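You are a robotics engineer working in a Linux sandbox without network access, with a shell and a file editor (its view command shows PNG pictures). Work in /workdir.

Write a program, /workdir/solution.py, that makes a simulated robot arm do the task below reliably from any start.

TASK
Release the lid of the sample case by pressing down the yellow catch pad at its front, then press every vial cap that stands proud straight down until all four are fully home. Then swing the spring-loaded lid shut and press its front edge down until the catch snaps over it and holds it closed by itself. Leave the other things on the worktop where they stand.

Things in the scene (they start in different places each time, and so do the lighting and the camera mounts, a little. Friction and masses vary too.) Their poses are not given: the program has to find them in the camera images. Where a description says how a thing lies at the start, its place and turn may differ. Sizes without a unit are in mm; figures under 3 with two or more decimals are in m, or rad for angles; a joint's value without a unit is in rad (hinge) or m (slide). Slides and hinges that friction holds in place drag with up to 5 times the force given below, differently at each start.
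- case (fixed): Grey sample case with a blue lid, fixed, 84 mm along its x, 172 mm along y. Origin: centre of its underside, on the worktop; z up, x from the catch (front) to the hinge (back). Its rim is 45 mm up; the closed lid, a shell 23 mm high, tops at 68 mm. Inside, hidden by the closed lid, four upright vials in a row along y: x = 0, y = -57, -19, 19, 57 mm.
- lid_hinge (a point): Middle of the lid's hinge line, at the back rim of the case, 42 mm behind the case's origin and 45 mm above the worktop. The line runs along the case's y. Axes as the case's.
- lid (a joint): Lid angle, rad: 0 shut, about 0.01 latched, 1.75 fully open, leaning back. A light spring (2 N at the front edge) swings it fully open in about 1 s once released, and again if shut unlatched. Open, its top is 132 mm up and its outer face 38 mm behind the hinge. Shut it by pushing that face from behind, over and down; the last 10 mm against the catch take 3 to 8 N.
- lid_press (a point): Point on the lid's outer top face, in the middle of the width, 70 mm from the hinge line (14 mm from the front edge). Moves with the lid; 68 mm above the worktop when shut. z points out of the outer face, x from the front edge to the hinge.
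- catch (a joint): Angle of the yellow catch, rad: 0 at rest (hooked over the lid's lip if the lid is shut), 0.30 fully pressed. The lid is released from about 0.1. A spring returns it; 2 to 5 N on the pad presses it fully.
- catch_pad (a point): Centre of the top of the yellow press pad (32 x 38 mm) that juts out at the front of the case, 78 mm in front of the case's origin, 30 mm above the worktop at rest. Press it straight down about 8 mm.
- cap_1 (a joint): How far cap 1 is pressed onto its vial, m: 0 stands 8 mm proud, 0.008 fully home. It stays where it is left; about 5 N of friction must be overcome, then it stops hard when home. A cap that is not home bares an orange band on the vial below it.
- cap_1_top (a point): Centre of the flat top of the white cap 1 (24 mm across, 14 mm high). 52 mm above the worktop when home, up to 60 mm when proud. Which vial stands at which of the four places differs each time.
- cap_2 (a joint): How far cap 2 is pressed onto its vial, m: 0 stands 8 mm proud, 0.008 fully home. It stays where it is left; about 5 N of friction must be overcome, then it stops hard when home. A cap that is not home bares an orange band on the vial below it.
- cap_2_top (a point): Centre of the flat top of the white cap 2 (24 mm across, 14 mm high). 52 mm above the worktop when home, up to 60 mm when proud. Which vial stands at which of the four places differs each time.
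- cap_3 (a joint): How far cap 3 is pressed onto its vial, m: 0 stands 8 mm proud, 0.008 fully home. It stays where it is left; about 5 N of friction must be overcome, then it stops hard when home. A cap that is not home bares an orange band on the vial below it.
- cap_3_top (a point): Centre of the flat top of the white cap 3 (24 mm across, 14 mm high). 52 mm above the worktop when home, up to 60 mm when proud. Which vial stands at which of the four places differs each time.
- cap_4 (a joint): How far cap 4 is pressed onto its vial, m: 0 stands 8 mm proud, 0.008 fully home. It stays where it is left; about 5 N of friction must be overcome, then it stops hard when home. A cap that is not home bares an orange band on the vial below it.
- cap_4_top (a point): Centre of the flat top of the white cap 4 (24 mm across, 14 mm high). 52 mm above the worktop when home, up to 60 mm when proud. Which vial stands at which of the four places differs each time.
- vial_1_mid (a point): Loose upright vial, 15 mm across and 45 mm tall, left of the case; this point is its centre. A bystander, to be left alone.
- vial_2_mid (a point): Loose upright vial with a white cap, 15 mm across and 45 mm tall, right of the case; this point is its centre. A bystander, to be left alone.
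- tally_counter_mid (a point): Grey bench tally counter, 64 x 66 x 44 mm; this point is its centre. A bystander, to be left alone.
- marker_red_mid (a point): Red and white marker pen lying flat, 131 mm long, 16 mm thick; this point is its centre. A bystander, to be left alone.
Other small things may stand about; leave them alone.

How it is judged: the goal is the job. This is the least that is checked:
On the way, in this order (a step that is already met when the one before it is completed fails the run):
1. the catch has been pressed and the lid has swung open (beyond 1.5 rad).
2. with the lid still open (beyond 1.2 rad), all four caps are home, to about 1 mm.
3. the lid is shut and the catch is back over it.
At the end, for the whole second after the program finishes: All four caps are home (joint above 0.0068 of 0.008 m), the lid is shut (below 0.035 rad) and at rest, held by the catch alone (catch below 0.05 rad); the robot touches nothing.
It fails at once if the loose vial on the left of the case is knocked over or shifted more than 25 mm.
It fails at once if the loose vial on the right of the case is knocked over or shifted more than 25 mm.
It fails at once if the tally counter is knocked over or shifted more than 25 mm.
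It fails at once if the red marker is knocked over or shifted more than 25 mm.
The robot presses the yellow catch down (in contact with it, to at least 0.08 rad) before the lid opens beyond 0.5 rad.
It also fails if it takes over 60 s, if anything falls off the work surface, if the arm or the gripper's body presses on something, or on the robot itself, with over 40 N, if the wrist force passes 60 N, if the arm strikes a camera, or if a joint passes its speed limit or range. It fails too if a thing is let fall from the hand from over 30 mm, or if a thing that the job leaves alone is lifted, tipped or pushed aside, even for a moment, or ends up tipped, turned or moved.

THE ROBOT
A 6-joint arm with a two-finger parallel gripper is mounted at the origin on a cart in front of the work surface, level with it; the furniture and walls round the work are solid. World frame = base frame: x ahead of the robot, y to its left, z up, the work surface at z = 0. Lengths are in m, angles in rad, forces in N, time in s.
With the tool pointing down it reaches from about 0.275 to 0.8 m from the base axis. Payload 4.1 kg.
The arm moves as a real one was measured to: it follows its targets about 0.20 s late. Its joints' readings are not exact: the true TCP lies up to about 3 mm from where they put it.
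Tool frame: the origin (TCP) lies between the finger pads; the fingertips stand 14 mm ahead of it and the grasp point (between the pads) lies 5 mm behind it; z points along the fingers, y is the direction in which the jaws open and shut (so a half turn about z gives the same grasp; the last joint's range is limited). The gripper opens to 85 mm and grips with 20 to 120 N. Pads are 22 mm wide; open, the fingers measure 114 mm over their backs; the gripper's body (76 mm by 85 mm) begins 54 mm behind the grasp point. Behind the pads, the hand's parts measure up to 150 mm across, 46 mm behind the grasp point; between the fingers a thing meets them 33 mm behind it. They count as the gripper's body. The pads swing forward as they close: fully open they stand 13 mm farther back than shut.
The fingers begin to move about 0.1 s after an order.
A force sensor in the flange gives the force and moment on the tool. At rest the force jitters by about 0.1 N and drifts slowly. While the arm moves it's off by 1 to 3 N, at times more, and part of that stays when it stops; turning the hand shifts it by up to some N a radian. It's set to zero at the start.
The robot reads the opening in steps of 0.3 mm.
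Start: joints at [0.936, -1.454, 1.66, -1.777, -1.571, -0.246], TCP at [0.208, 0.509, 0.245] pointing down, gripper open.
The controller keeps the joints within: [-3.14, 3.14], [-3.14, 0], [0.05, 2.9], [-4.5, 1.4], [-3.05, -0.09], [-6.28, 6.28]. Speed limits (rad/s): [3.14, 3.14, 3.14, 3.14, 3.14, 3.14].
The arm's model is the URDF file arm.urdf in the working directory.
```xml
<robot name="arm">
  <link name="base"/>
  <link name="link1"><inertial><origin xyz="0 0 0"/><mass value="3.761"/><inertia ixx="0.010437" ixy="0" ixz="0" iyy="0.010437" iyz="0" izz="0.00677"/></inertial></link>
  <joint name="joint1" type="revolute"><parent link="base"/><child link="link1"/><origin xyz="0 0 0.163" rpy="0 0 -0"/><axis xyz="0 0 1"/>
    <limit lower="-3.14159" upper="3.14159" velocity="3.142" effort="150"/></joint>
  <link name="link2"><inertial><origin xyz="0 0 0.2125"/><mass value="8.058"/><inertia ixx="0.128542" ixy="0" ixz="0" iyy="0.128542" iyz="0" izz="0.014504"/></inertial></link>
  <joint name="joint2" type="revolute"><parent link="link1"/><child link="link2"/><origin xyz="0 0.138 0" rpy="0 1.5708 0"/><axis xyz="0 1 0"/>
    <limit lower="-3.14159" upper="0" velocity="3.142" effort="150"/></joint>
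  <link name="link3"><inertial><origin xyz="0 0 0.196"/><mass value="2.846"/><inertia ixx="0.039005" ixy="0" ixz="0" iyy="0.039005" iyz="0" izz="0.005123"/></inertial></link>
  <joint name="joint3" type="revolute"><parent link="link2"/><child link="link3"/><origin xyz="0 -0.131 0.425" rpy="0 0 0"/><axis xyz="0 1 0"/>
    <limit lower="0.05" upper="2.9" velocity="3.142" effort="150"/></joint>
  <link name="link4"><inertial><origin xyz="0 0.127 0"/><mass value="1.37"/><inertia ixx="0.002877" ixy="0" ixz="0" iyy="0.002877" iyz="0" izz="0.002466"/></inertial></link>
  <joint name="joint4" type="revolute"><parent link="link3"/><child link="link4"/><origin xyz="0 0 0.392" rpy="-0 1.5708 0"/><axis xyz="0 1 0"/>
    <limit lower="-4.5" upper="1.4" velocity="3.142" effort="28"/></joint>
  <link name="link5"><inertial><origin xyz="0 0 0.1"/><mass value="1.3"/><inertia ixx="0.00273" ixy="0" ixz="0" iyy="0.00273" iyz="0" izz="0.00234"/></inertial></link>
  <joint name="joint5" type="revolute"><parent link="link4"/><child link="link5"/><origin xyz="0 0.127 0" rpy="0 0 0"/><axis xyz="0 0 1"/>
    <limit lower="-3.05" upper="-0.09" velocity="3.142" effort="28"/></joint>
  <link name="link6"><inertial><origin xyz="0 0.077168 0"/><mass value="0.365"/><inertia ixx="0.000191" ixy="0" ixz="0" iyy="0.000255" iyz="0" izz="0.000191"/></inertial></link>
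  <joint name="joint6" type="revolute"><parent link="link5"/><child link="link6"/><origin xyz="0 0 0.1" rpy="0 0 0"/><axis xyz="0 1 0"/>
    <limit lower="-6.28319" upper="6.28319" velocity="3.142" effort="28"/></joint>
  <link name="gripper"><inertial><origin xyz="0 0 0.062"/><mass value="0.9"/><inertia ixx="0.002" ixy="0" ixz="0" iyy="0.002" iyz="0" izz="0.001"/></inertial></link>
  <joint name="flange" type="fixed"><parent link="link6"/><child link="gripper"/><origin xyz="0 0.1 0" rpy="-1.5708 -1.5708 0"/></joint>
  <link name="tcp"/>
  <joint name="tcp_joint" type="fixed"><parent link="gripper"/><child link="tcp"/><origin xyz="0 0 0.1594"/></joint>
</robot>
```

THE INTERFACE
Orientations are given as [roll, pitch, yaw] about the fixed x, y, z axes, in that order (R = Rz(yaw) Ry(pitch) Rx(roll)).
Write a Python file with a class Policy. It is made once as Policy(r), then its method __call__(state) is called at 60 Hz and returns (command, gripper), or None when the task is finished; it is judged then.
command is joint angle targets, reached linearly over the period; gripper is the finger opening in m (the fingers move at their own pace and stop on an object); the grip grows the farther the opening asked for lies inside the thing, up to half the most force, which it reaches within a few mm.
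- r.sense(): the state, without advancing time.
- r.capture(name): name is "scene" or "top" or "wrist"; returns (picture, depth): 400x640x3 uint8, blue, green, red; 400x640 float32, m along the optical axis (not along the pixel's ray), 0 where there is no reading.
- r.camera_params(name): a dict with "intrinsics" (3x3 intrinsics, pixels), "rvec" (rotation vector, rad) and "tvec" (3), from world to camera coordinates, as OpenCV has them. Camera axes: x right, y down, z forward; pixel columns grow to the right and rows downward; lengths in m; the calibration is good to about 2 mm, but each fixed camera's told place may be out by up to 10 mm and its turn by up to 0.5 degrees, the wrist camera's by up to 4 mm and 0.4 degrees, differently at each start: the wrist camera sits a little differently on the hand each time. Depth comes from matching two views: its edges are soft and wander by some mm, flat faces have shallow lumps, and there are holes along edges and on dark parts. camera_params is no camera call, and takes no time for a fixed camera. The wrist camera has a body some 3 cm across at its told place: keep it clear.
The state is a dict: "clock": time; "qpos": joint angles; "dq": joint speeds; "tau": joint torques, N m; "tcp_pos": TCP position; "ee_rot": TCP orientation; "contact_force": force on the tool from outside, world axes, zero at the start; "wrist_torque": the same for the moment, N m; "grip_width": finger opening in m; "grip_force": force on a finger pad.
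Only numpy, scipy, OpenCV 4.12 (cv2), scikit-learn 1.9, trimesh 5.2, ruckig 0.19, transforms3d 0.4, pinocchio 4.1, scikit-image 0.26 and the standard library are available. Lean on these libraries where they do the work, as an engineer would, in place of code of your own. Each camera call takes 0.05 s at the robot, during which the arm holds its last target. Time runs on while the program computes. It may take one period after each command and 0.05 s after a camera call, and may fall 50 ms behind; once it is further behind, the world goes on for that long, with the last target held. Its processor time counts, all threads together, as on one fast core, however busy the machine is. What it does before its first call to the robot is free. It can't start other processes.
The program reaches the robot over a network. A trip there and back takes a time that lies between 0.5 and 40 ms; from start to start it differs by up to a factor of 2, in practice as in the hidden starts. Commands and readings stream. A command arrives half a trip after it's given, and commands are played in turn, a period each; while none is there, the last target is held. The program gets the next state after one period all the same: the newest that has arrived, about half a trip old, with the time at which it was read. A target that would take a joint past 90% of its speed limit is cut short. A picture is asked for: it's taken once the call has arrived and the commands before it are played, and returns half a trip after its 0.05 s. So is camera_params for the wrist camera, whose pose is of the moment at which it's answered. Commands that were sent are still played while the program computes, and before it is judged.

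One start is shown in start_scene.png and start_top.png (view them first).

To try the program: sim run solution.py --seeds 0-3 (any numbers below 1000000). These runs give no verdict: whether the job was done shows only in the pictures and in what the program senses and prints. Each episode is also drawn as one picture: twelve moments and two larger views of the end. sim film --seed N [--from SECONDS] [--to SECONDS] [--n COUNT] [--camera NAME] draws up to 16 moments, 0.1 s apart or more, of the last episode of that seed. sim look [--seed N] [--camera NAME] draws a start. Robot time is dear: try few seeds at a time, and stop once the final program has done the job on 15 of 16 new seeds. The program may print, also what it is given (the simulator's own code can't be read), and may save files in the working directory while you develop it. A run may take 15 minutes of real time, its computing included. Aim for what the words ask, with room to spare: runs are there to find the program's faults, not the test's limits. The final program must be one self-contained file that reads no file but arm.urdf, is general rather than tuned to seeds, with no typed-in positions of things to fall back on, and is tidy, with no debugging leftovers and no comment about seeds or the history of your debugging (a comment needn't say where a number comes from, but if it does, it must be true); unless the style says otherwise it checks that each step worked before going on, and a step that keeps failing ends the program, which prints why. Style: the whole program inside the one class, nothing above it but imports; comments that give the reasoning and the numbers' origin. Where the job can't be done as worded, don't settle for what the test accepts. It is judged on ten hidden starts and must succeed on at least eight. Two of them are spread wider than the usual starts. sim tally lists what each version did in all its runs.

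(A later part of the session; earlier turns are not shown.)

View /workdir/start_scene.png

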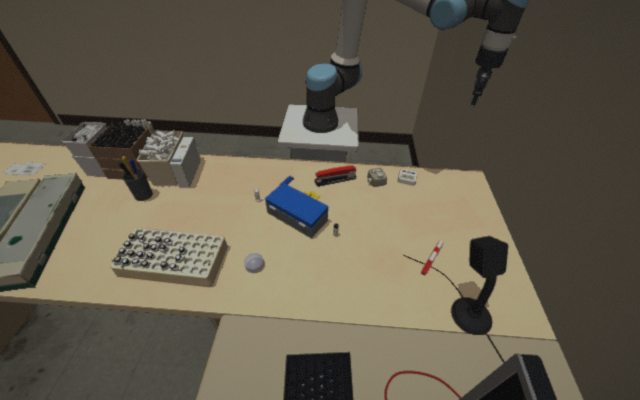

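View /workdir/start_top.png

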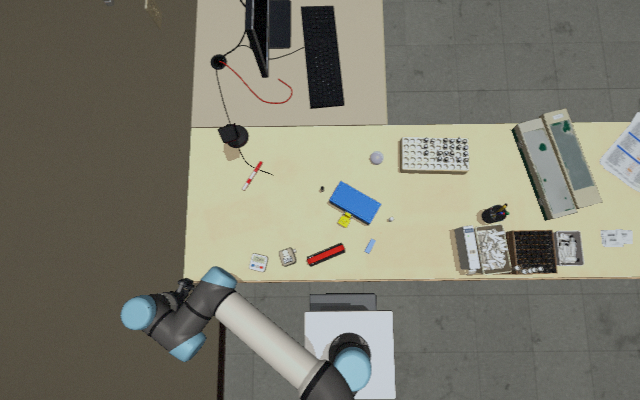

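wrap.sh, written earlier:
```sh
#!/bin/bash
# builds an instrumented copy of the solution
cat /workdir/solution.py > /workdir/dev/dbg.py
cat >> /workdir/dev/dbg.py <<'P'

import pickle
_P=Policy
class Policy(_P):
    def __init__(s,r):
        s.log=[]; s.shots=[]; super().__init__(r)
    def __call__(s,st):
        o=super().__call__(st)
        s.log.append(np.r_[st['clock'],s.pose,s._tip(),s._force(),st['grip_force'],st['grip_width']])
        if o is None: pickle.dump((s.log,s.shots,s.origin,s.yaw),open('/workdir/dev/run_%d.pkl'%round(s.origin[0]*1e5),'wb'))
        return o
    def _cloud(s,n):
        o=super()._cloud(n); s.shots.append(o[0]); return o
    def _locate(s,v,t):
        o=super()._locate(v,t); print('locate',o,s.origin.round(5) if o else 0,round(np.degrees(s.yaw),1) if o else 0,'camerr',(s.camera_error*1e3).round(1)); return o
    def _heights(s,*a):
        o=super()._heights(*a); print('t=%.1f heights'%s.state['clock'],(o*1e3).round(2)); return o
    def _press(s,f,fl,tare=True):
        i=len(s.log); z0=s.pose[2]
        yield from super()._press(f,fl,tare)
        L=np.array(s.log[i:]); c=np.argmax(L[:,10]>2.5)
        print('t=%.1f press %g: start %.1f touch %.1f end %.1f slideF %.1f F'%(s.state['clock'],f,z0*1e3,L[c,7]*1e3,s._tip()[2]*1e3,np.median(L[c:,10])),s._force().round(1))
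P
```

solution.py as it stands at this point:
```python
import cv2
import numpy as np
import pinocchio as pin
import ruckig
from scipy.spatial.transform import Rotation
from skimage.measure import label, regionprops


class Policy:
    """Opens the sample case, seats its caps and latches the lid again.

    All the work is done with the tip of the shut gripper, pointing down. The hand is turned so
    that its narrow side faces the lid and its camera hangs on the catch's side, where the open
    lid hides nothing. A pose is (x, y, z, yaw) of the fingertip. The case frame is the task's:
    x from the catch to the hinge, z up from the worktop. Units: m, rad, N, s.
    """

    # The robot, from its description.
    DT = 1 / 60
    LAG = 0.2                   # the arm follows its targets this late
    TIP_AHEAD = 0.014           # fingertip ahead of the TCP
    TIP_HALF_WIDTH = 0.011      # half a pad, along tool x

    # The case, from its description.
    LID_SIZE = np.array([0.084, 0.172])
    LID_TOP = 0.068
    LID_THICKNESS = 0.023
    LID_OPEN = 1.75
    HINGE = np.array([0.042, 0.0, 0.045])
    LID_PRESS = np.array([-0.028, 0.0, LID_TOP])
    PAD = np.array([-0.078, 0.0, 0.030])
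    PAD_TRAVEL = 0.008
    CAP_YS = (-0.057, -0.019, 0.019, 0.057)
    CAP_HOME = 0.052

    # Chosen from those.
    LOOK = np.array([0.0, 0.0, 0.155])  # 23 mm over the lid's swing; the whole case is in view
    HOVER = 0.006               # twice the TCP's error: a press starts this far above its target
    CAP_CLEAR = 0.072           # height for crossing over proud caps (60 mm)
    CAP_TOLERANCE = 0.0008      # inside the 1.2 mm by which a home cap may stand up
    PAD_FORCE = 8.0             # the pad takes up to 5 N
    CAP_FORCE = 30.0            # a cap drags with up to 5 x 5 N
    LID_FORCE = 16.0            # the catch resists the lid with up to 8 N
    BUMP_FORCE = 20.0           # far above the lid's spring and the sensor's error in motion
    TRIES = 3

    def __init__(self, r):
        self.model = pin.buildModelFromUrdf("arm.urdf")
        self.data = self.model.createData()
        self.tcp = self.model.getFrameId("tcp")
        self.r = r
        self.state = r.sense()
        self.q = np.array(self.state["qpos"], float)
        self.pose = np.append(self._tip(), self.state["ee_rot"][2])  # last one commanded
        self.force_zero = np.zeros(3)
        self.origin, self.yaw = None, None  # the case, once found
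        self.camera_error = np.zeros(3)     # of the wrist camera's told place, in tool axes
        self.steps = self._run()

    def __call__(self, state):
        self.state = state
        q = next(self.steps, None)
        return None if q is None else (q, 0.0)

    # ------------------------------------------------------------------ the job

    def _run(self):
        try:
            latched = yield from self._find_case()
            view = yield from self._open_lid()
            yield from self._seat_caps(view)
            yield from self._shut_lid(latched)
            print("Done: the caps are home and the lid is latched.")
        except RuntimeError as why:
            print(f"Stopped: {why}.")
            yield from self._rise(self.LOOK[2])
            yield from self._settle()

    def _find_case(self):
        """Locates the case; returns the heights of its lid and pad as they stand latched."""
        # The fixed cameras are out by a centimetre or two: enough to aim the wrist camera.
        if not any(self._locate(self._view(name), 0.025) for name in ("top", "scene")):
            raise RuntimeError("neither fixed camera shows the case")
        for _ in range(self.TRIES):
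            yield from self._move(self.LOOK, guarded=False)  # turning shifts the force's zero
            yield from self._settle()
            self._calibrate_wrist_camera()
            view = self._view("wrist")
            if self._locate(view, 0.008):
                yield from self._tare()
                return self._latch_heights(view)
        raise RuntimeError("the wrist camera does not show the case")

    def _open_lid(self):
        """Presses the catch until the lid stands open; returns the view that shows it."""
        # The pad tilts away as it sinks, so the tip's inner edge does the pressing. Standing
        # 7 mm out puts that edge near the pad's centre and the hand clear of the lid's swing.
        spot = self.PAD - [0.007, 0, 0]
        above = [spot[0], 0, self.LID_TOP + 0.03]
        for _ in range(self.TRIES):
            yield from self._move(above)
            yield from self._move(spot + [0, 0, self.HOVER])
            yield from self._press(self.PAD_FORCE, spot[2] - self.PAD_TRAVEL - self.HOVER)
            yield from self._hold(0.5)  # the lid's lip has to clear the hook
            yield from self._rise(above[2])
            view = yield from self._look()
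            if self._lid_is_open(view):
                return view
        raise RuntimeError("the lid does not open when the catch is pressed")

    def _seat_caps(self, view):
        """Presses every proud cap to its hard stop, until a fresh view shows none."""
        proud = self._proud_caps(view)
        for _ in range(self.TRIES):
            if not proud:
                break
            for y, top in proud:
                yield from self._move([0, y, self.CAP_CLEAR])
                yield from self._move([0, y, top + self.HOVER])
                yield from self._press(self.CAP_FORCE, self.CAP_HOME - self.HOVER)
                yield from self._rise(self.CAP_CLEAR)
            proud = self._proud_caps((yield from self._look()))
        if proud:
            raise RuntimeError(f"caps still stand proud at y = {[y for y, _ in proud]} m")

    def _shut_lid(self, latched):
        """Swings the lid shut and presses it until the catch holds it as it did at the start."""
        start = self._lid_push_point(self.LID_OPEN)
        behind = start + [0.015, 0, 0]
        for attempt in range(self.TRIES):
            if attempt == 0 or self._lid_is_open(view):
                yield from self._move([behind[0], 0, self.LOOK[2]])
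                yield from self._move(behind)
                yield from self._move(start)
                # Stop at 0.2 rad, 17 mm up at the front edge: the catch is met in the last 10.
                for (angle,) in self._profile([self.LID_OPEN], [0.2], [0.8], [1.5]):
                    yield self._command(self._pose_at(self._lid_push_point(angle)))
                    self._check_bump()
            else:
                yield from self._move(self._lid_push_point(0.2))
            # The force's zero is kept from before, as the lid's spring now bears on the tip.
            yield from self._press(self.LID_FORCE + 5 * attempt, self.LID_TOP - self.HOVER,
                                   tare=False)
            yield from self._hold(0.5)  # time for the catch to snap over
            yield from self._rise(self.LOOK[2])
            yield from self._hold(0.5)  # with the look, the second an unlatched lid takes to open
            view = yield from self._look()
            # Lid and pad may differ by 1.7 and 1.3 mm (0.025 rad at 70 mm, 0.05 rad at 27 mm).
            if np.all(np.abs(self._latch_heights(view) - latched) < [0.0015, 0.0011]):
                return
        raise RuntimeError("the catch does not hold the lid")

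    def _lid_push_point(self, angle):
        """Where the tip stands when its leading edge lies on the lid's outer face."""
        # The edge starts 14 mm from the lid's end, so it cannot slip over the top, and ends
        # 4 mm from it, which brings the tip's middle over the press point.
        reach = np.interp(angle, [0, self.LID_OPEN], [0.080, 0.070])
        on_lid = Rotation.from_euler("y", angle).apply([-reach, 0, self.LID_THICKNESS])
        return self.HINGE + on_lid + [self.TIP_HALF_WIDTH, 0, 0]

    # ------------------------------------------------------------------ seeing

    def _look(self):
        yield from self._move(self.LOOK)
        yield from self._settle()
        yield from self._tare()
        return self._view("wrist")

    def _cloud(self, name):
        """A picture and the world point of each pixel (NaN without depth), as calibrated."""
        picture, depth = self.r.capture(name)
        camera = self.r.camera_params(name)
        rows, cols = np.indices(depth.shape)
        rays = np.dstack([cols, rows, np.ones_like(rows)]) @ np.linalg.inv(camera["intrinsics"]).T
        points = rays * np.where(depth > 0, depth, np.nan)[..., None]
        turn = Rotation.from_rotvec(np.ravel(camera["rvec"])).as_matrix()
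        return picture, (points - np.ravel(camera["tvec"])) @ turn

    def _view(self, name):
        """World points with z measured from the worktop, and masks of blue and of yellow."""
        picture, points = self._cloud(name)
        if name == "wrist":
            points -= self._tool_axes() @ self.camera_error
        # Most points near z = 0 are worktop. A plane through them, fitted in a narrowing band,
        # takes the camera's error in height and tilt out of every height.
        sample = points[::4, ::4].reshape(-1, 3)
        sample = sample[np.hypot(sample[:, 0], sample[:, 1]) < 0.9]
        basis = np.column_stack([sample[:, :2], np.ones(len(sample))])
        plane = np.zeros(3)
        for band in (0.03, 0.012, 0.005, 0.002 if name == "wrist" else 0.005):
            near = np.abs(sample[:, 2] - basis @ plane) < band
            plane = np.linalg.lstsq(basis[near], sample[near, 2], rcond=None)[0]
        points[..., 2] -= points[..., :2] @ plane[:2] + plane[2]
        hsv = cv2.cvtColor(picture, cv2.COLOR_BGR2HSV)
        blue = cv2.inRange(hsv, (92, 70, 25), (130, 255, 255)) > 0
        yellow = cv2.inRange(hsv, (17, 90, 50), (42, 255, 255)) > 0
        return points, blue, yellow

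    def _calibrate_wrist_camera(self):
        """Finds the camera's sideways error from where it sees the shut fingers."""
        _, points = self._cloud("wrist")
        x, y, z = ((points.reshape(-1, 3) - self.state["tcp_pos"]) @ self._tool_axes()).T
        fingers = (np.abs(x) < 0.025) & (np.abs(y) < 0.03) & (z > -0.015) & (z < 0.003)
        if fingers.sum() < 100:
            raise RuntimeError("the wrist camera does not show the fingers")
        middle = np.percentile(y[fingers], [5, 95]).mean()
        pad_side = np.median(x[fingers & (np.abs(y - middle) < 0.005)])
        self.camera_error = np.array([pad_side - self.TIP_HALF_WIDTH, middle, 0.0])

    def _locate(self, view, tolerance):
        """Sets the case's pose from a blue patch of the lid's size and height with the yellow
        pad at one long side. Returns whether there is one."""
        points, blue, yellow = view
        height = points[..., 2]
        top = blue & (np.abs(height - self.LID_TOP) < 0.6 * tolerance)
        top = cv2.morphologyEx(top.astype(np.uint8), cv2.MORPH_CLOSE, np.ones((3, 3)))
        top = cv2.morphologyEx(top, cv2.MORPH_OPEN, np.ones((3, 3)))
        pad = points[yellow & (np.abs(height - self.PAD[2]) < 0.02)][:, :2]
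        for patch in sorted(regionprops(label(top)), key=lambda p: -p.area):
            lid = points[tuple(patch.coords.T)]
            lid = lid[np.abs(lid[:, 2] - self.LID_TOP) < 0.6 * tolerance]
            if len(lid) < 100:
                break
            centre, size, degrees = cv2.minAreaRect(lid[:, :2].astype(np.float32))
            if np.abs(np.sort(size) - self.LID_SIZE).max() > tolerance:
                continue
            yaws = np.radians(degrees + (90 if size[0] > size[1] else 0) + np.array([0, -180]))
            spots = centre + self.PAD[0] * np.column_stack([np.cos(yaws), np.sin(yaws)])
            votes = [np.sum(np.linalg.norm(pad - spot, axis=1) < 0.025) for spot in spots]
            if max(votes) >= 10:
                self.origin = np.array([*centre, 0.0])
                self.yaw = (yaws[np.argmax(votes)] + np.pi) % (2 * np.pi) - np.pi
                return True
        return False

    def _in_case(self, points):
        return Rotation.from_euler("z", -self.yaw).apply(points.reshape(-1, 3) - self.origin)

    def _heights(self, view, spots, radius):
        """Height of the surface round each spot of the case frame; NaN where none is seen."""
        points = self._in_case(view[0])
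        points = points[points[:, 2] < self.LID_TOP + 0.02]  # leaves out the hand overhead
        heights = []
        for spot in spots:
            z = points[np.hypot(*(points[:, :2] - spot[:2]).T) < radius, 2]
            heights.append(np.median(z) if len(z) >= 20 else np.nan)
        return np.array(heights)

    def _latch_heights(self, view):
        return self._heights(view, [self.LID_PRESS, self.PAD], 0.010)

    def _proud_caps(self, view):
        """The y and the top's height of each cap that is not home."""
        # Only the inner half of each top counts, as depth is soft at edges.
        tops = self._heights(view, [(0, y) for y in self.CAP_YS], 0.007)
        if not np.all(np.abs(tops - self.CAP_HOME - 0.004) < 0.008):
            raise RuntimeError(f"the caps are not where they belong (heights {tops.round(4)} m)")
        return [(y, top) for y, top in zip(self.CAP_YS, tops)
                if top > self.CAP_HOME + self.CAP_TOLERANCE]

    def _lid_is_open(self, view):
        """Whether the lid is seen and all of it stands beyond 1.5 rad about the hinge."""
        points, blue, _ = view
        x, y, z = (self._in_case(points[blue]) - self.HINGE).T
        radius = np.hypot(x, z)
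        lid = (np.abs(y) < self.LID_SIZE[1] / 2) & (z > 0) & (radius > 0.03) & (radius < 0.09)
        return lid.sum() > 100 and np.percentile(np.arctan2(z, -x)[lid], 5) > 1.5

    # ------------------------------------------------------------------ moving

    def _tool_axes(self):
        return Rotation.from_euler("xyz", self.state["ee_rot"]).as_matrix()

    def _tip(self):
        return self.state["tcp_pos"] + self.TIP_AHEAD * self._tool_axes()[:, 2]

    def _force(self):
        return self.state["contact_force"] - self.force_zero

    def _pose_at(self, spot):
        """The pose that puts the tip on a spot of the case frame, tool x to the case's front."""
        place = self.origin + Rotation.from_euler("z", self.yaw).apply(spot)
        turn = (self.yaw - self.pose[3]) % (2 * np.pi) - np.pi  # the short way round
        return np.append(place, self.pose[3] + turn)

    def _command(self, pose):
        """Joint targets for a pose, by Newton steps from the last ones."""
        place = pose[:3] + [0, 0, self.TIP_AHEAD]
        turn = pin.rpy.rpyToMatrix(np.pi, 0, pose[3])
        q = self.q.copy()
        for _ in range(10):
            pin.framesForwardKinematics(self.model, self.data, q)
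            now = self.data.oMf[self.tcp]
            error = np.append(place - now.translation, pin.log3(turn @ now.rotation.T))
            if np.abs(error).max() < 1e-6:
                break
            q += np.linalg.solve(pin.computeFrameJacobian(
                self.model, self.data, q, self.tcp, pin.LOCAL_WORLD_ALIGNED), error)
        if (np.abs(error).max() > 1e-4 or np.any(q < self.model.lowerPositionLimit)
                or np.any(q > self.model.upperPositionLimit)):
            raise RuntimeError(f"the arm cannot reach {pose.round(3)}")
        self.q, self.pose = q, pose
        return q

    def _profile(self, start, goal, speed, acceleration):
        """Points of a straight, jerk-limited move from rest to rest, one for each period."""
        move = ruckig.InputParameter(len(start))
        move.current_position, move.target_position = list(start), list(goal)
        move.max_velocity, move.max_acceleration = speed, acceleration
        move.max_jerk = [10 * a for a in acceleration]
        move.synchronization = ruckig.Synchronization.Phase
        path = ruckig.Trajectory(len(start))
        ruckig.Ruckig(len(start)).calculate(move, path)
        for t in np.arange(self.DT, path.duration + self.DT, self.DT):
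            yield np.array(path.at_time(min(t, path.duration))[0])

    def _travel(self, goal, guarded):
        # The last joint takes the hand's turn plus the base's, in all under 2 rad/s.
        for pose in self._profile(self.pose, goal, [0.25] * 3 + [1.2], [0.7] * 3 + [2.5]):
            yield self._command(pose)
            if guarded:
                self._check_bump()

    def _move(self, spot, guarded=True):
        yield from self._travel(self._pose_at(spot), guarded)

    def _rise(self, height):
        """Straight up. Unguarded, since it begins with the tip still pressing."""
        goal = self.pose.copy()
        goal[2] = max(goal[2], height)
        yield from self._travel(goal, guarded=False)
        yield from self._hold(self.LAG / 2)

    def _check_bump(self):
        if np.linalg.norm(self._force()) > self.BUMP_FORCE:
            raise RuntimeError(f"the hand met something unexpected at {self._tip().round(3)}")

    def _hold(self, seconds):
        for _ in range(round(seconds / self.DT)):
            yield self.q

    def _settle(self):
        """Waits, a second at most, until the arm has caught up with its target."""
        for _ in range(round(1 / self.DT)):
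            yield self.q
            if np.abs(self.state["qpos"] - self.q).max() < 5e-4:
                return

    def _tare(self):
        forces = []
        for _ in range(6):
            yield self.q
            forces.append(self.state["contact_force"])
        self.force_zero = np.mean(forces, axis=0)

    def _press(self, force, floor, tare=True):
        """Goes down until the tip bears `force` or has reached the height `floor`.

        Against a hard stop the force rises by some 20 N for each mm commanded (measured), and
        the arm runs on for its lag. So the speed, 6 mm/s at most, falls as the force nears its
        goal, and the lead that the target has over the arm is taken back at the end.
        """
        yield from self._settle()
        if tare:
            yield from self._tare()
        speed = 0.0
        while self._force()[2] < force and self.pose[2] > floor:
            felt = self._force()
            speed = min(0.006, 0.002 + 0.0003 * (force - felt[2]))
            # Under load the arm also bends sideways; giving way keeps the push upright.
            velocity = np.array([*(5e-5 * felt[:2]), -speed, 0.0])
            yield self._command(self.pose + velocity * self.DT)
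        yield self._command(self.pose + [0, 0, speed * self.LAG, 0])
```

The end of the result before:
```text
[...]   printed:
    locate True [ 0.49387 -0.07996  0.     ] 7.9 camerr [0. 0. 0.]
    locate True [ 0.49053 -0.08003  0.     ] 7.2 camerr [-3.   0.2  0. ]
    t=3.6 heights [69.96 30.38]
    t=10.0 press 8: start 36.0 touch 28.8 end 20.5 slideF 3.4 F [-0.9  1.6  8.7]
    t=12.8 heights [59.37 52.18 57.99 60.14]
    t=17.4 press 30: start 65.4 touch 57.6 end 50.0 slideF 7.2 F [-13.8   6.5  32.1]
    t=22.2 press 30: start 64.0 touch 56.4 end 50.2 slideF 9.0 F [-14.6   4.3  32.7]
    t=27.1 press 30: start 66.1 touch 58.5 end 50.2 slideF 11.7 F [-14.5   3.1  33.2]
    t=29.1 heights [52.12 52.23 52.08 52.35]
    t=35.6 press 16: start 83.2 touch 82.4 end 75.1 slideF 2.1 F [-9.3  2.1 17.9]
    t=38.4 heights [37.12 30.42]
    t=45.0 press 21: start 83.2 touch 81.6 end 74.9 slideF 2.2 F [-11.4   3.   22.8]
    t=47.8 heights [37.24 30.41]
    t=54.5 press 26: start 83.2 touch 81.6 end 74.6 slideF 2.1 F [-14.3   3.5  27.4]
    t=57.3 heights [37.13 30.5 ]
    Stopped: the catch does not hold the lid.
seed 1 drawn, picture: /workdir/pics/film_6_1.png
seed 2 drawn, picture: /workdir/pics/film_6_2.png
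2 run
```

```bash
cd /workdir; sim film --seed 1 --from 31 --to 37 --n 12 --camera scene; sim film --seed 1 --from 33 --to 36.5 --n 6 --camera wrist; python3 -c "
import pickle,numpy as np
np.set_printoptions(precision=1,suppress=True,linewidth=150)
from scipy.spatial.transform import Rotation as R
log,sh,o,yaw=pickle.load(open('dev/run_53766.pkl','rb'));L=np.array(log);r_=R.from_euler('z',-yaw)
for r in L[::5]:
  if 30.5<r[0]<36.6: print('%.2f'%r[0],r_.apply(r[1:4]-o)*1e3,r_.apply(r[5:8]-o)*1e3,r_.apply(r[8:11]),r[11:])
"
```

```text
picture: /workdir/pics/part_0_1.png
picture: /workdir/pics/part_1_1.png
30.57 [101.2   0.  109.8] [103.1  -0.  113.3] [ 0.2 -0.6  0.5] [0. 0.]
30.65 [ 95.8   0.  109.8] [102.8  -0.1 111.3] [0.3 0.  1.3] [0. 0.]
30.73 [ 90.3  -0.  109.8] [101.   -0.  110.4] [0.3 0.2 0.6] [0. 0.]
30.82 [ 88.2  -0.  109.8] [ 97.4  -0.  110. ] [ 0.1 -0.9  0.8] [0. 0.]
30.90 [ 88.1  -0.  109.8] [ 93.4  -0.  109.9] [-0.3 -0.5  0.7] [0. 0.]
30.98 [ 87.9   0.  109.9] [ 90.7  -0.  109.9] [ 0.2 -0.8  0.6] [0. 0.]
31.07 [ 87.    0.  110.5] [ 89.4  -0.  110. ] [ 1.9 -0.1  2.6] [0.9 0. ]
31.15 [ 85.4   0.  111.4] [ 88.6  -0.1 110.2] [1.7 0.2 2. ] [0.8 0. ]
31.23 [ 83.1  -0.  112.7] [ 87.6  -0.1 110.6] [ 1.5 -0.1  2.2] [0.8 0. ]
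31.32 [ 80.1   0.  114.2] [ 86.2  -0.  111.3] [ 1.5 -0.2  1.4] [0.6 0. ]
31.40 [ 76.2  -0.  115.9] [ 84.1  -0.  112.3] [ 0.8 -0.7  0.4] [0.4 0. ]
31.48 [ 71.6   0.  117.6] [ 81.3  -0.  113.5] [ 1.   0.2 -0.1] [0.4 0. ]
31.57 [ 66.7  -0.  119.1] [ 77.9  -0.  115. ] [ 1.  -0.2 -0.3] [0.4 0. ]
31.65 [ 61.7  -0.  120.2] [ 73.9  -0.  116.6] [ 1.  -0.1 -0.3] [0.4 0. ]
31.73 [ 56.5   0.  121. ] [ 69.3  -0.  118.1] [ 0.4 -0.4  0.3] [0.4 0. ]
31.82 [ 51.3  -0.  121.4] [ 64.5  -0.  119.4] [ 0.7 -0.1  0.4] [0.5 0. ]
31.90 [ 46.1   0.  121.5] [ 59.5  -0.  120.3] [ 1.3 -0.6 -0.6] [0.5 0. ]
31.98 [ 40.8   0.  121.2] [ 54.4  -0.  121. ] [ 1.5 -0.1 -0.2] [0.5 0. ]
32.07 [ 35.6  -0.  120.6] [ 49.2  -0.  121.2] [ 1.5 -0.4 -0.4] [0.5 0. ]
32.15 [ 30.4   0.  119.5] [ 44.   -0.1 121.2] [ 1.3 -0.5 -0.1] [0.5 0. ]
32.23 [ 25.3  -0.  118.2] [ 38.8  -0.1 120.7] [ 1.1 -0.7  0.6] [0.5 0. ]
32.32 [ 20.2  -0.  116.4] [ 33.6  -0.1 119.9] [ 0.9 -0.3  0.3] [0.5 0. ]
32.40 [ 15.2   0.  114.4] [ 28.4  -0.1 118.8] [ 1.6 -0.3 -0.2] [0.5 0. ]
32.48 [ 10.4  -0.  111.9] [ 23.4  -0.1 117.3] [1.  0.  0.2] [0.5 0. ]
32.57 [  5.7  -0.  109.2] [ 18.4  -0.1 115.4] [ 1.7 -0.6  0.5] [0.5 0. ]
32.65 [  1.2   0.  106.1] [ 13.5  -0.1 113.2] [ 1.7 -0.7  0.3] [0.5 0. ]
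32.73 [ -3.   -0.  102.7] [  8.8  -0.1 110.7] [ 1.3 -0.9  1. ] [0.5 0. ]
32.82 [-7.1  0.  99. ] [  4.2  -0.1 107.8] [2.1 0.1 0.8] [0.5 0. ]
32.90 [-10.8   0.   95.2] [ -0.2  -0.1 104.6] [2.  0.  1.5] [0.5 0. ]
32.98 [-13.8  -0.   91.6] [ -4.3  -0.1 101.1] [ 1.4 -0.4  2. ] [0.5 0. ]
33.07 [-16.1   0.   88.6] [-8.1 -0.1 97.4] [ 1.1 -0.   1.5] [0.5 0. ]
33.15 [-17.8   0.   86.2] [-11.4  -0.1  93.9] [1.  0.  1.7] [0.5 0. ]
33.23 [-18.9   0.   84.5] [-14.1  -0.1  90.8] [ 1.2 -0.6  1.8] [0.5 0. ]
33.32 [-19.5   0.   83.5] [-16.2  -0.1  88.2] [ 1.3 -0.6  1.4] [0.5 0. ]
33.40 [-19.7   0.   83.2] [-17.7  -0.   86.1] [ 0.8 -0.5  1. ] [0.5 0. ]
33.48 [-19.7   0.   83.2] [-18.6  -0.1  84.8] [ 0.7 -0.5  1.3] [0.5 0. ]
33.57 [-19.7   0.   83.2] [-19.1  -0.   84. ] [ 0.6 -0.   1.6] [0.5 0. ]
33.65 [-19.7   0.   83.2] [-19.4  -0.   83.6] [ 0.9 -0.2  1.6] [0.4 0. ]
33.73 [-19.7   0.   83.2] [-19.5  -0.   83.5] [ 0.8 -0.4  1.5] [0.4 0. ]
33.82 [-19.7  -0.   82.7] [-19.5  -0.   83.4] [ 1.2 -0.2  1.4] [0.4 0. ]
33.90 [-19.7  -0.   82.2] [-19.6  -0.1  83.3] [ 0.6 -0.3  1.9] [0.5 0. ]
33.98 [-19.7  -0.   81.7] [-19.6  -0.1  82.9] [-0.8 -0.2  2.5] [0.7 0. ]
34.07 [-19.7  -0.   81.2] [-19.7  -0.1  82.5] [-1.5 -0.7  3. ] [0.9 0. ]
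34.15 [-19.7  -0.   80.7] [-19.7  -0.1  82.1] [-1.4 -0.2  2.8] [ 0.9 -0. ]
34.23 [-19.7  -0.   80.2] [-19.7  -0.1  81.6] [-1.7 -0.4  3.1] [ 0.9 -0. ]
34.32 [-19.7  -0.   79.7] [-19.7  -0.1  81.1] [-1.6 -0.5  3.2] [ 0.9 -0. ]
34.40 [-19.7  -0.   79.2] [-19.8  -0.1  80.6] [-1.7 -0.4  2.6] [ 0.9 -0. ]
34.48 [-19.7  -0.   78.8] [-19.8  -0.1  80.1] [-1.7 -0.5  3.3] [ 0.9 -0. ]
34.57 [-19.8  -0.   78.3] [-19.8  -0.1  79.6] [-2.  -0.2  3.5] [ 0.9 -0. ]
34.65 [-19.8  -0.   77.8] [-19.8  -0.1  79.1] [-1.8 -0.4  3.9] [ 0.9 -0. ]
34.73 [-19.8  -0.   77.3] [-19.8  -0.1  78.6] [-1.8 -0.4  3.1] [ 0.9 -0. ]
34.82 [-19.8  -0.   76.8] [-19.8  -0.1  78.2] [-1.7 -0.5  3. ] [ 0.9 -0. ]
34.90 [-19.8  -0.   76.3] [-19.8  -0.1  77.7] [-1.6 -0.4  3.1] [ 0.9 -0. ]
34.98 [-19.8  -0.   75.9] [-19.8  -0.1  77.2] [-1.8 -0.3  3.1] [ 1. -0.]
35.07 [-19.8  -0.   75.4] [-19.8  -0.1  76.7] [-1.5 -0.4  3.4] [ 1. -0.]
35.15 [-19.8  -0.   74.9] [-19.8  -0.1  76.2] [-1.6 -0.4  3.4] [ 1. -0.]
35.23 [-19.8  -0.   74.4] [-19.8  -0.1  75.7] [-1.9  0.   3.3] [ 1. -0.]
35.32 [-19.8  -0.   74. ] [-19.9  -0.1  75.3] [-3.8  0.4  7.3] [ 3. -0.]
35.40 [-19.9  -0.   73.7] [-19.9  -0.2  75. ] [-7.   1.8 13.4] [5.7 0. ]
35.48 [-19.9  -0.   74.1] [-19.8  -0.2  74.8] [-9.6  2.8 19. ] [8.3 0. ]
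35.57 [-19.9  -0.   74.1] [-19.8  -0.2  74.8] [-10.4   3.2  19.6] [8.6 0. ]
35.65 [-19.9  -0.   74.1] [-19.8  -0.2  74.8] [-10.2   2.7  18.8] [8.3 0. ]
35.73 [-19.9  -0.   74.1] [-19.8  -0.2  74.8] [-9.6  2.8 18.6] [8.2 0. ]
35.82 [-19.9  -0.   74.1] [-19.8  -0.2  74.8] [-9.9  2.6 18.5] [8.1 0. ]
35.90 [-19.9  -0.   74.1] [-19.8  -0.2  74.9] [-9.6  3.  18.8] [8.1 0. ]
35.98 [-19.9  -0.   74.3] [-19.8  -0.2  74.9] [-10.    3.2  18.6] [8.1 0. ]
36.07 [-19.9  -0.   76.8] [-19.8  -0.2  74.9] [-9.5  3.  18.1] [8. 0.]
36.15 [-19.9  -0.   84.1] [-19.9  -0.1  75.2] [-5.5  1.3  8.7] [ 3.8 -0. ]
36.23 [-19.9  -0.   96.3] [-19.9  -0.   77.1] [ 0.6 -0.3  0.5] [ 0.3 -0. ]
36.32 [-19.9  -0.  112.4] [-19.9   0.   82.6] [ 0.4 -0.6 -0.8] [ 0.2 -0. ]
36.40 [-19.9  -0.  129.1] [-19.9  -0.   92.2] [ 0.1 -1.2  0.1] [0.1 0. ]
36.48 [-19.9  -0.  142.4] [-19.7  -0.1 105.4] [-0.  -0.5 -0.1] [0. 0.]
36.57 [-19.9  -0.  150.9] [-19.5  -0.2 119.9] [-0.1  0.1  0.5] [0. 0.]
```

View /workdir/pics/part_0_1.png

View /workdir/pics/part_1_1.png

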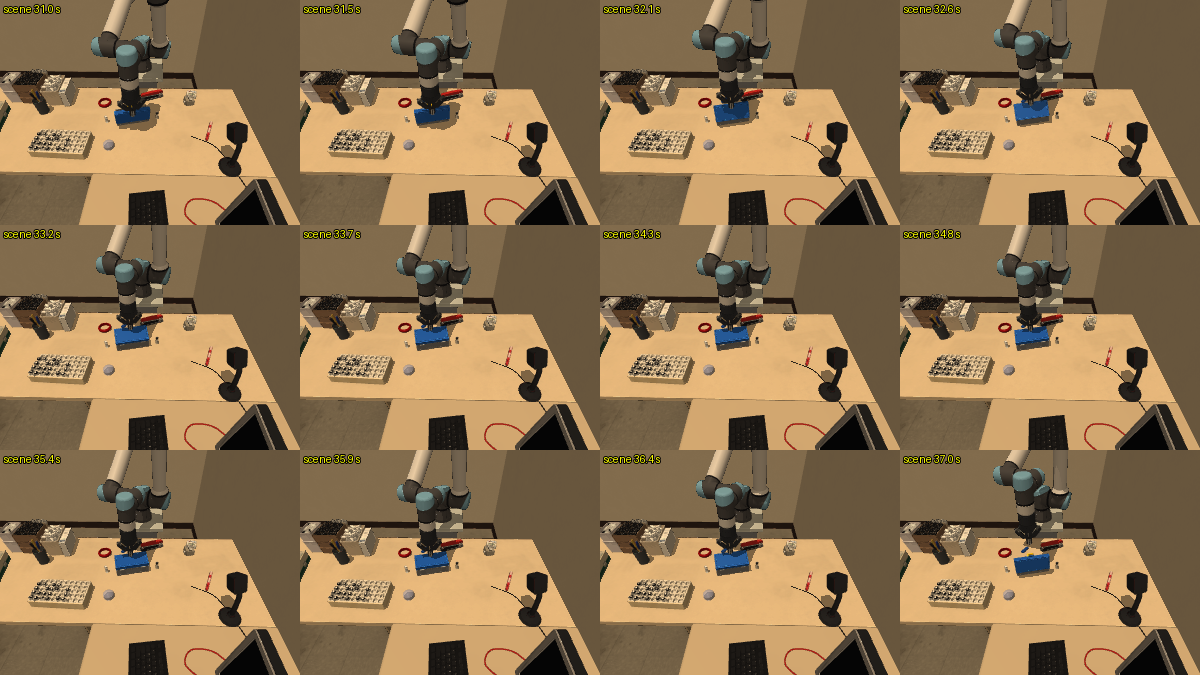

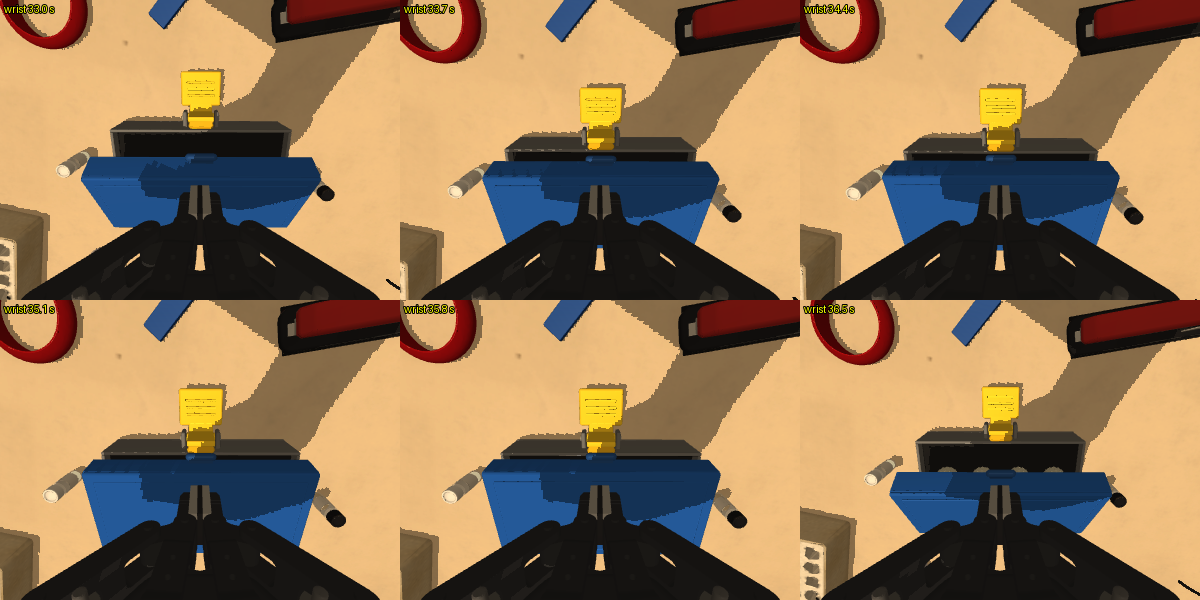

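```bash
cd /workdir; dev/wrap.sh; cp dev/dbg.py dev/p2.py; sed -i 's/turn = pin.rpy.rpyToMatrix(np.pi, 0, pose\[3\])/turn = pin.rpy.rpyToMatrix(np.pi+getattr(self,"roll",0), 0, pose[3])/' dev/p2.py; cat >> dev/p2.py <<'E'
_Q=Policy
class Policy(_Q):
    def tilt(s,a):
        for (x,) in s._profile([getattr(s,'roll',0)],[a],[.7],[1.5]):
            s.roll=x; yield s._command(s.pose)
    def side(s):
        yield from s._move([-.02,.03,.15],False)
        yield from s.tilt(s.sg*1.0)
        yield from s._move([-.01,.01,.105],False); yield from s._settle()
        s._cloud('wrist')
        yield from s._move([-.02,.03,.15],False)
        yield from s.tilt(0)
    def _run(s):
        s.sg=1
        latched = yield from s._find_case()
        yield from s.side()
        yield from s._tare()
        yield from s._open_lid()
        yield from s.side()
        yield from s._tare()
        start=s._lid_push_point(1.75); behind=start+[.015,0,0]
        yield from s._move([behind[0],0,.155]); yield from s._move(behind); yield from s._move(start)
        for (a,) in s._profile([1.75],[.2],[.8],[1.5]): yield s._command(s._pose_at(s._lid_push_point(a)))
        yield from s._settle()
        for a in np.arange(.2,-.05,-.05/60):
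            yield s._command(s._pose_at(s._lid_push_point(a)))
            if np.linalg.norm(s._force())>30: break
        yield from s._hold(1)
        s._cloud('wrist')
        yield from s._rise(.155); yield from s._hold(1)
        s._latch_heights((yield from s._look()))
E
sim run dev/p2.py --seeds 1;  python3 -c "
import pickle,numpy as np,cv2
np.set_printoptions(precision=1,suppress=True,linewidth=150)
from scipy.spatial.transform import Rotation as R
log,sh,o,yaw=pickle.load(open('dev/run_53766.pkl','rb'));L=np.array(log);r_=R.from_euler('z',-yaw)
for r in L[-520:-150:5]:
  print('%.2f'%r[0],r_.apply(r[1:4]-o)*1e3,r_.apply(r[5:8]-o)*1e3,r_.apply(r[8:11]),r[11:])
cv2.imwrite('m.png',cv2.resize(np.vstack([np.hstack([sh[3],sh[5]]),np.hstack(sh[6:8])]),None,fx=1.5,fy=1.5,interpolation=cv2.INTER_CUBIC))
"
```

View /workdir/m.png

```text
seed 1: ran (40.55 s)
  peaks (forces smoothed over 0.04 s; joint_speed as a share of its limit): {'wrist_N': 41.44, 'joint_speed': 0.55}
  printed:
    locate True [ 0.52783 -0.01351  0.     ] 12.2 camerr [0. 0. 0.]
    locate True [ 0.53766 -0.02595  0.     ] 12.5 camerr [-1.3 -3.   0. ]
    t=3.4 heights [69.68 30.36]
    t=16.1 press 8: start 36.0 touch 28.6 end 20.4 slideF 3.7 F [-1.9  1.5  8.8]
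    t=39.2 heights [69.83 30.26]
seed 1 drawn, picture: /workdir/pics/film_7_1.png
1 run
30.47 [-20.4  -0.   82.1] [-19.8  -0.   83. ] [ 1.4 -0.1  0.9] [0.4 0. ]
30.55 [-20.5  -0.   81.8] [-19.9  -0.1  82.7] [1.2 0.1 1.2] [0.5 0. ]
30.63 [-20.7  -0.   81.5] [-20.1  -0.   82.4] [ 1.5 -0.5  1. ] [0.4 0. ]
30.72 [-20.9  -0.   81.2] [-20.3  -0.   82.1] [1.4 0.2 1. ] [0.4 0. ]
30.80 [-21.1   0.   80.9] [-20.5  -0.   81.8] [ 1.2 -0.1  1.1] [0.4 0. ]
30.88 [-21.2  -0.   80.6] [-20.6  -0.   81.5] [ 1.3 -0.2  1.4] [0.4 0. ]
30.97 [-21.4   0.   80.3] [-20.8  -0.   81.2] [ 1.4 -0.2  0.9] [0.4 0. ]
31.05 [-21.6  -0.   80. ] [-21.   -0.   80.9] [ 1.  -0.1  0.6] [0.4 0. ]
31.13 [-21.7   0.   79.7] [-21.2  -0.   80.6] [ 1.2 -0.1  1. ] [0.5 0. ]
31.22 [-21.9   0.   79.4] [-21.3  -0.   80.3] [ 1.1 -0.   1.3] [0.5 0. ]
31.30 [-22.1  -0.   79.1] [-21.5  -0.   80. ] [ 1.  -0.6  1.1] [0.5 0. ]
31.38 [-22.2  -0.   78.8] [-21.7  -0.1  79.7] [ 1.  -0.8  1. ] [0.4 0. ]
31.47 [-22.4   0.   78.5] [-21.8  -0.   79.4] [ 0.9 -0.3  1. ] [0.5 0. ]
31.55 [-22.6  -0.   78.1] [-22.   -0.   79.1] [ 1.  -0.5  1.2] [0.5 0. ]
31.63 [-22.7  -0.   77.8] [-22.2  -0.   78.8] [ 0.9 -0.1  1.3] [0.5 0. ]
31.72 [-22.9  -0.   77.5] [-22.3  -0.   78.5] [ 0.6 -0.4  1. ] [0.5 0. ]
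31.80 [-23.1  -0.   77.2] [-22.5  -0.   78.1] [ 0.7 -0.1  0.9] [0.5 0. ]
31.88 [-23.2   0.   76.9] [-22.6  -0.   77.8] [ 0.4 -0.3  1. ] [0.5 0. ]
31.97 [-23.4   0.   76.6] [-22.8  -0.   77.5] [0.8 0.1 1.1] [0.5 0. ]
32.05 [-23.5   0.   76.3] [-23.   -0.   77.2] [ 0.8 -0.1  1. ] [0.5 0. ]
32.13 [-23.7  -0.   75.9] [-23.1  -0.   76.9] [ 0.9 -0.3  1.1] [0.5 0. ]
32.22 [-23.8  -0.   75.6] [-23.3  -0.   76.6] [ 0.5 -0.2  1.2] [0.5 0. ]
32.30 [-24.   -0.   75.3] [-23.4  -0.   76.3] [ 0.6 -0.3  1.1] [0.5 0. ]
32.38 [-24.1   0.   75. ] [-23.6  -0.1  76. ] [1.2 0.  2.1] [1.1 0. ]
32.47 [-24.3  -0.   74.7] [-23.6  -0.1  75.8] [0.8 0.8 5.3] [2.4 0. ]
32.55 [-24.4  -0.   74.3] [-23.6  -0.1  75.6] [0.2 1.3 8.2] [3.8 0. ]
32.63 [-24.6   0.   74. ] [-23.6  -0.1  75.5] [-0.1  1.8 11.1] [5.3 0. ]
32.72 [-24.7   0.   73.7] [-23.7  -0.1  75.3] [-0.2  2.5 13.2] [6.2 0. ]
32.80 [-24.9  -0.   73.4] [-23.7  -0.2  75.2] [-0.8  3.2 16.6] [7.9 0. ]
32.88 [-25.    0.   73.1] [-23.8  -0.2  75.1] [-1.4  3.8 19.9] [9.5 0. ]
32.97 [-25.1   0.   72.7] [-23.8  -0.2  74.9] [-2.2  4.5 23.7] [11.2  0. ]
33.05 [-25.3  -0.   72.4] [-23.8  -0.2  74.8] [-2.7  5.2 27.2] [12.9  0. ]
33.13 [-25.4   0.   72.1] [-24.   -0.2  74.5] [-2.3  2.5 10.6] [4.6 0. ]
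33.22 [-25.5   0.   71.8] [-24.7  -0.1  73.2] [1.5 0.8 5.7] [ 2.6 -0. ]
33.30 [-25.7  -0.   71.4] [-24.9  -0.1  72.7] [1.7 0.6 4.9] [ 2.2 -0. ]
33.38 [-25.8  -0.   71.1] [-25.1  -0.1  72.3] [1.4 0.3 4.2] [ 1.8 -0. ]
33.47 [-25.9   0.   70.8] [-25.2  -0.1  72. ] [1.7 0.4 3.8] [ 1.7 -0. ]
33.55 [-26.1   0.   70.4] [-25.4  -0.1  71.6] [1.8 0.7 3.3] [ 1.5 -0. ]
33.63 [-26.2  -0.   70.1] [-25.5  -0.1  71.3] [ 1.8 -0.3  3. ] [ 1.2 -0. ]
33.72 [-26.3  -0.   69.8] [-25.7  -0.1  70.9] [ 2.3 -0.   2.4] [ 1. -0.]
33.80 [-26.5   0.   69.5] [-25.8  -0.1  70.6] [ 2.3 -0.1  2.3] [ 0.9 -0. ]
33.88 [-26.6   0.   69.1] [-26.   -0.1  70.2] [ 1.  -0.3  1.6] [ 0.8 -0. ]
33.97 [-26.7   0.   68.8] [-26.1  -0.1  69.9] [ 1.4 -0.5  1.5] [ 0.8 -0. ]
34.05 [-26.8  -0.   68.5] [-26.3  -0.1  69.5] [ 1.1 -0.6  1.4] [ 0.6 -0. ]
34.13 [-27.    0.   68.1] [-26.5  -0.1  69.2] [ 0.9 -0.4  1.4] [ 0.5 -0. ]
34.22 [-27.1   0.   67.8] [-26.6  -0.   68.8] [ 0.4 -0.5  0.9] [ 0.4 -0. ]
34.30 [-27.2  -0.   67.5] [-26.8  -0.   68.4] [-0.  -0.4  1. ] [ 0.3 -0. ]
34.38 [-27.2  -0.   67.1] [-26.9  -0.   68.1] [-0.2 -0.6  0.8] [0.1 0. ]
34.47 [-27.3   0.   66.8] [-27.1  -0.   67.7] [-0.6 -0.6  0.5] [0. 0.]
34.55 [-27.4   0.   66.5] [-27.1  -0.   67.4] [-0.7  0.1  2. ] [0.7 0. ]
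34.63 [-27.5   0.   66.1] [-27.2  -0.   67.1] [-1.2  0.2  2.7] [0.7 0. ]
34.72 [-27.6   0.   65.8] [-27.4  -0.   66.7] [-1.  -0.   1.9] [0.8 0. ]
34.80 [-27.7   0.   65.5] [-27.4  -0.   66.4] [-2.1  0.3  5.7] [2.6 0. ]
34.88 [-27.8   0.   65.1] [-27.4  -0.1  66.3] [-4.4  2.  11.4] [5.3 0. ]
34.97 [-27.9   0.   64.8] [-27.4  -0.1  66.2] [-6.1  2.8 16.3] [7.9 0. ]
35.05 [-27.9  -0.   64.4] [-27.4  -0.1  66.2] [-8.3  4.  21.2] [10.4  0. ]
35.13 [-28.    0.   64.1] [-27.4  -0.2  66.1] [-10.1   5.4  26.3] [13.  0.]
35.22 [-28.  -0.  64.] [-27.4  -0.2  66. ] [-12.1   6.4  31.7] [15.6  0. ]
35.30 [-28.  -0.  64.] [-27.4  -0.2  65.9] [-13.5   7.6  35.6] [17.5  0. ]
35.38 [-28.  -0.  64.] [-27.4  -0.2  65.9] [-14.4   7.7  37.2] [18.4  0. ]
35.47 [-28.  -0.  64.] [-27.4  -0.2  65.9] [-14.9   8.   38.1] [18.7  0. ]
35.55 [-28.  -0.  64.] [-27.4  -0.2  65.9] [-15.    7.9  38.3] [18.9  0. ]
35.63 [-28.  -0.  64.] [-27.4  -0.2  65.9] [-14.7   7.8  38.3] [18.9  0. ]
35.72 [-28.  -0.  64.] [-27.4  -0.2  65.9] [-14.9   8.2  38.6] [19.  0.]
35.80 [-28.  -0.  64.] [-27.4  -0.2  65.9] [-14.9   8.3  38.4] [19.  0.]
35.88 [-28.  -0.  64.] [-27.4  -0.2  65.9] [-14.3   8.2  38.4] [19.  0.]
35.97 [-28.  -0.  64.] [-27.4  -0.2  65.9] [-14.9   7.8  38.4] [19.  0.]
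36.05 [-28.  -0.  64.] [-27.4  -0.2  65.9] [-14.9   8.   38.5] [19.  0.]
36.13 [-28.  -0.  64.] [-27.4  -0.2  65.9] [-14.8   8.2  38.7] [19.  0.]
36.28 [-28.   -0.   64.4] [-27.4  -0.2  65.9] [-14.9   7.9  38.4] [19.  0.]
36.37 [-28.   -0.   67.8] [-27.4  -0.2  65.9] [-14.6   7.5  37.1] [18.3  0. ]
36.45 [-28.   -0.   76.1] [-27.5  -0.1  66.2] [-5.   3.8 16.1] [7.7 0. ]
36.53 [-28.   -0.   89.2] [-28.   0.  68.] [-0.3  0.1 -0.8] [0. 0.]
36.62 [-28.   -0.  106.5] [-28.1   0.1  74.1] [-0.9 -0.1 -1.2] [0. 0.]
```

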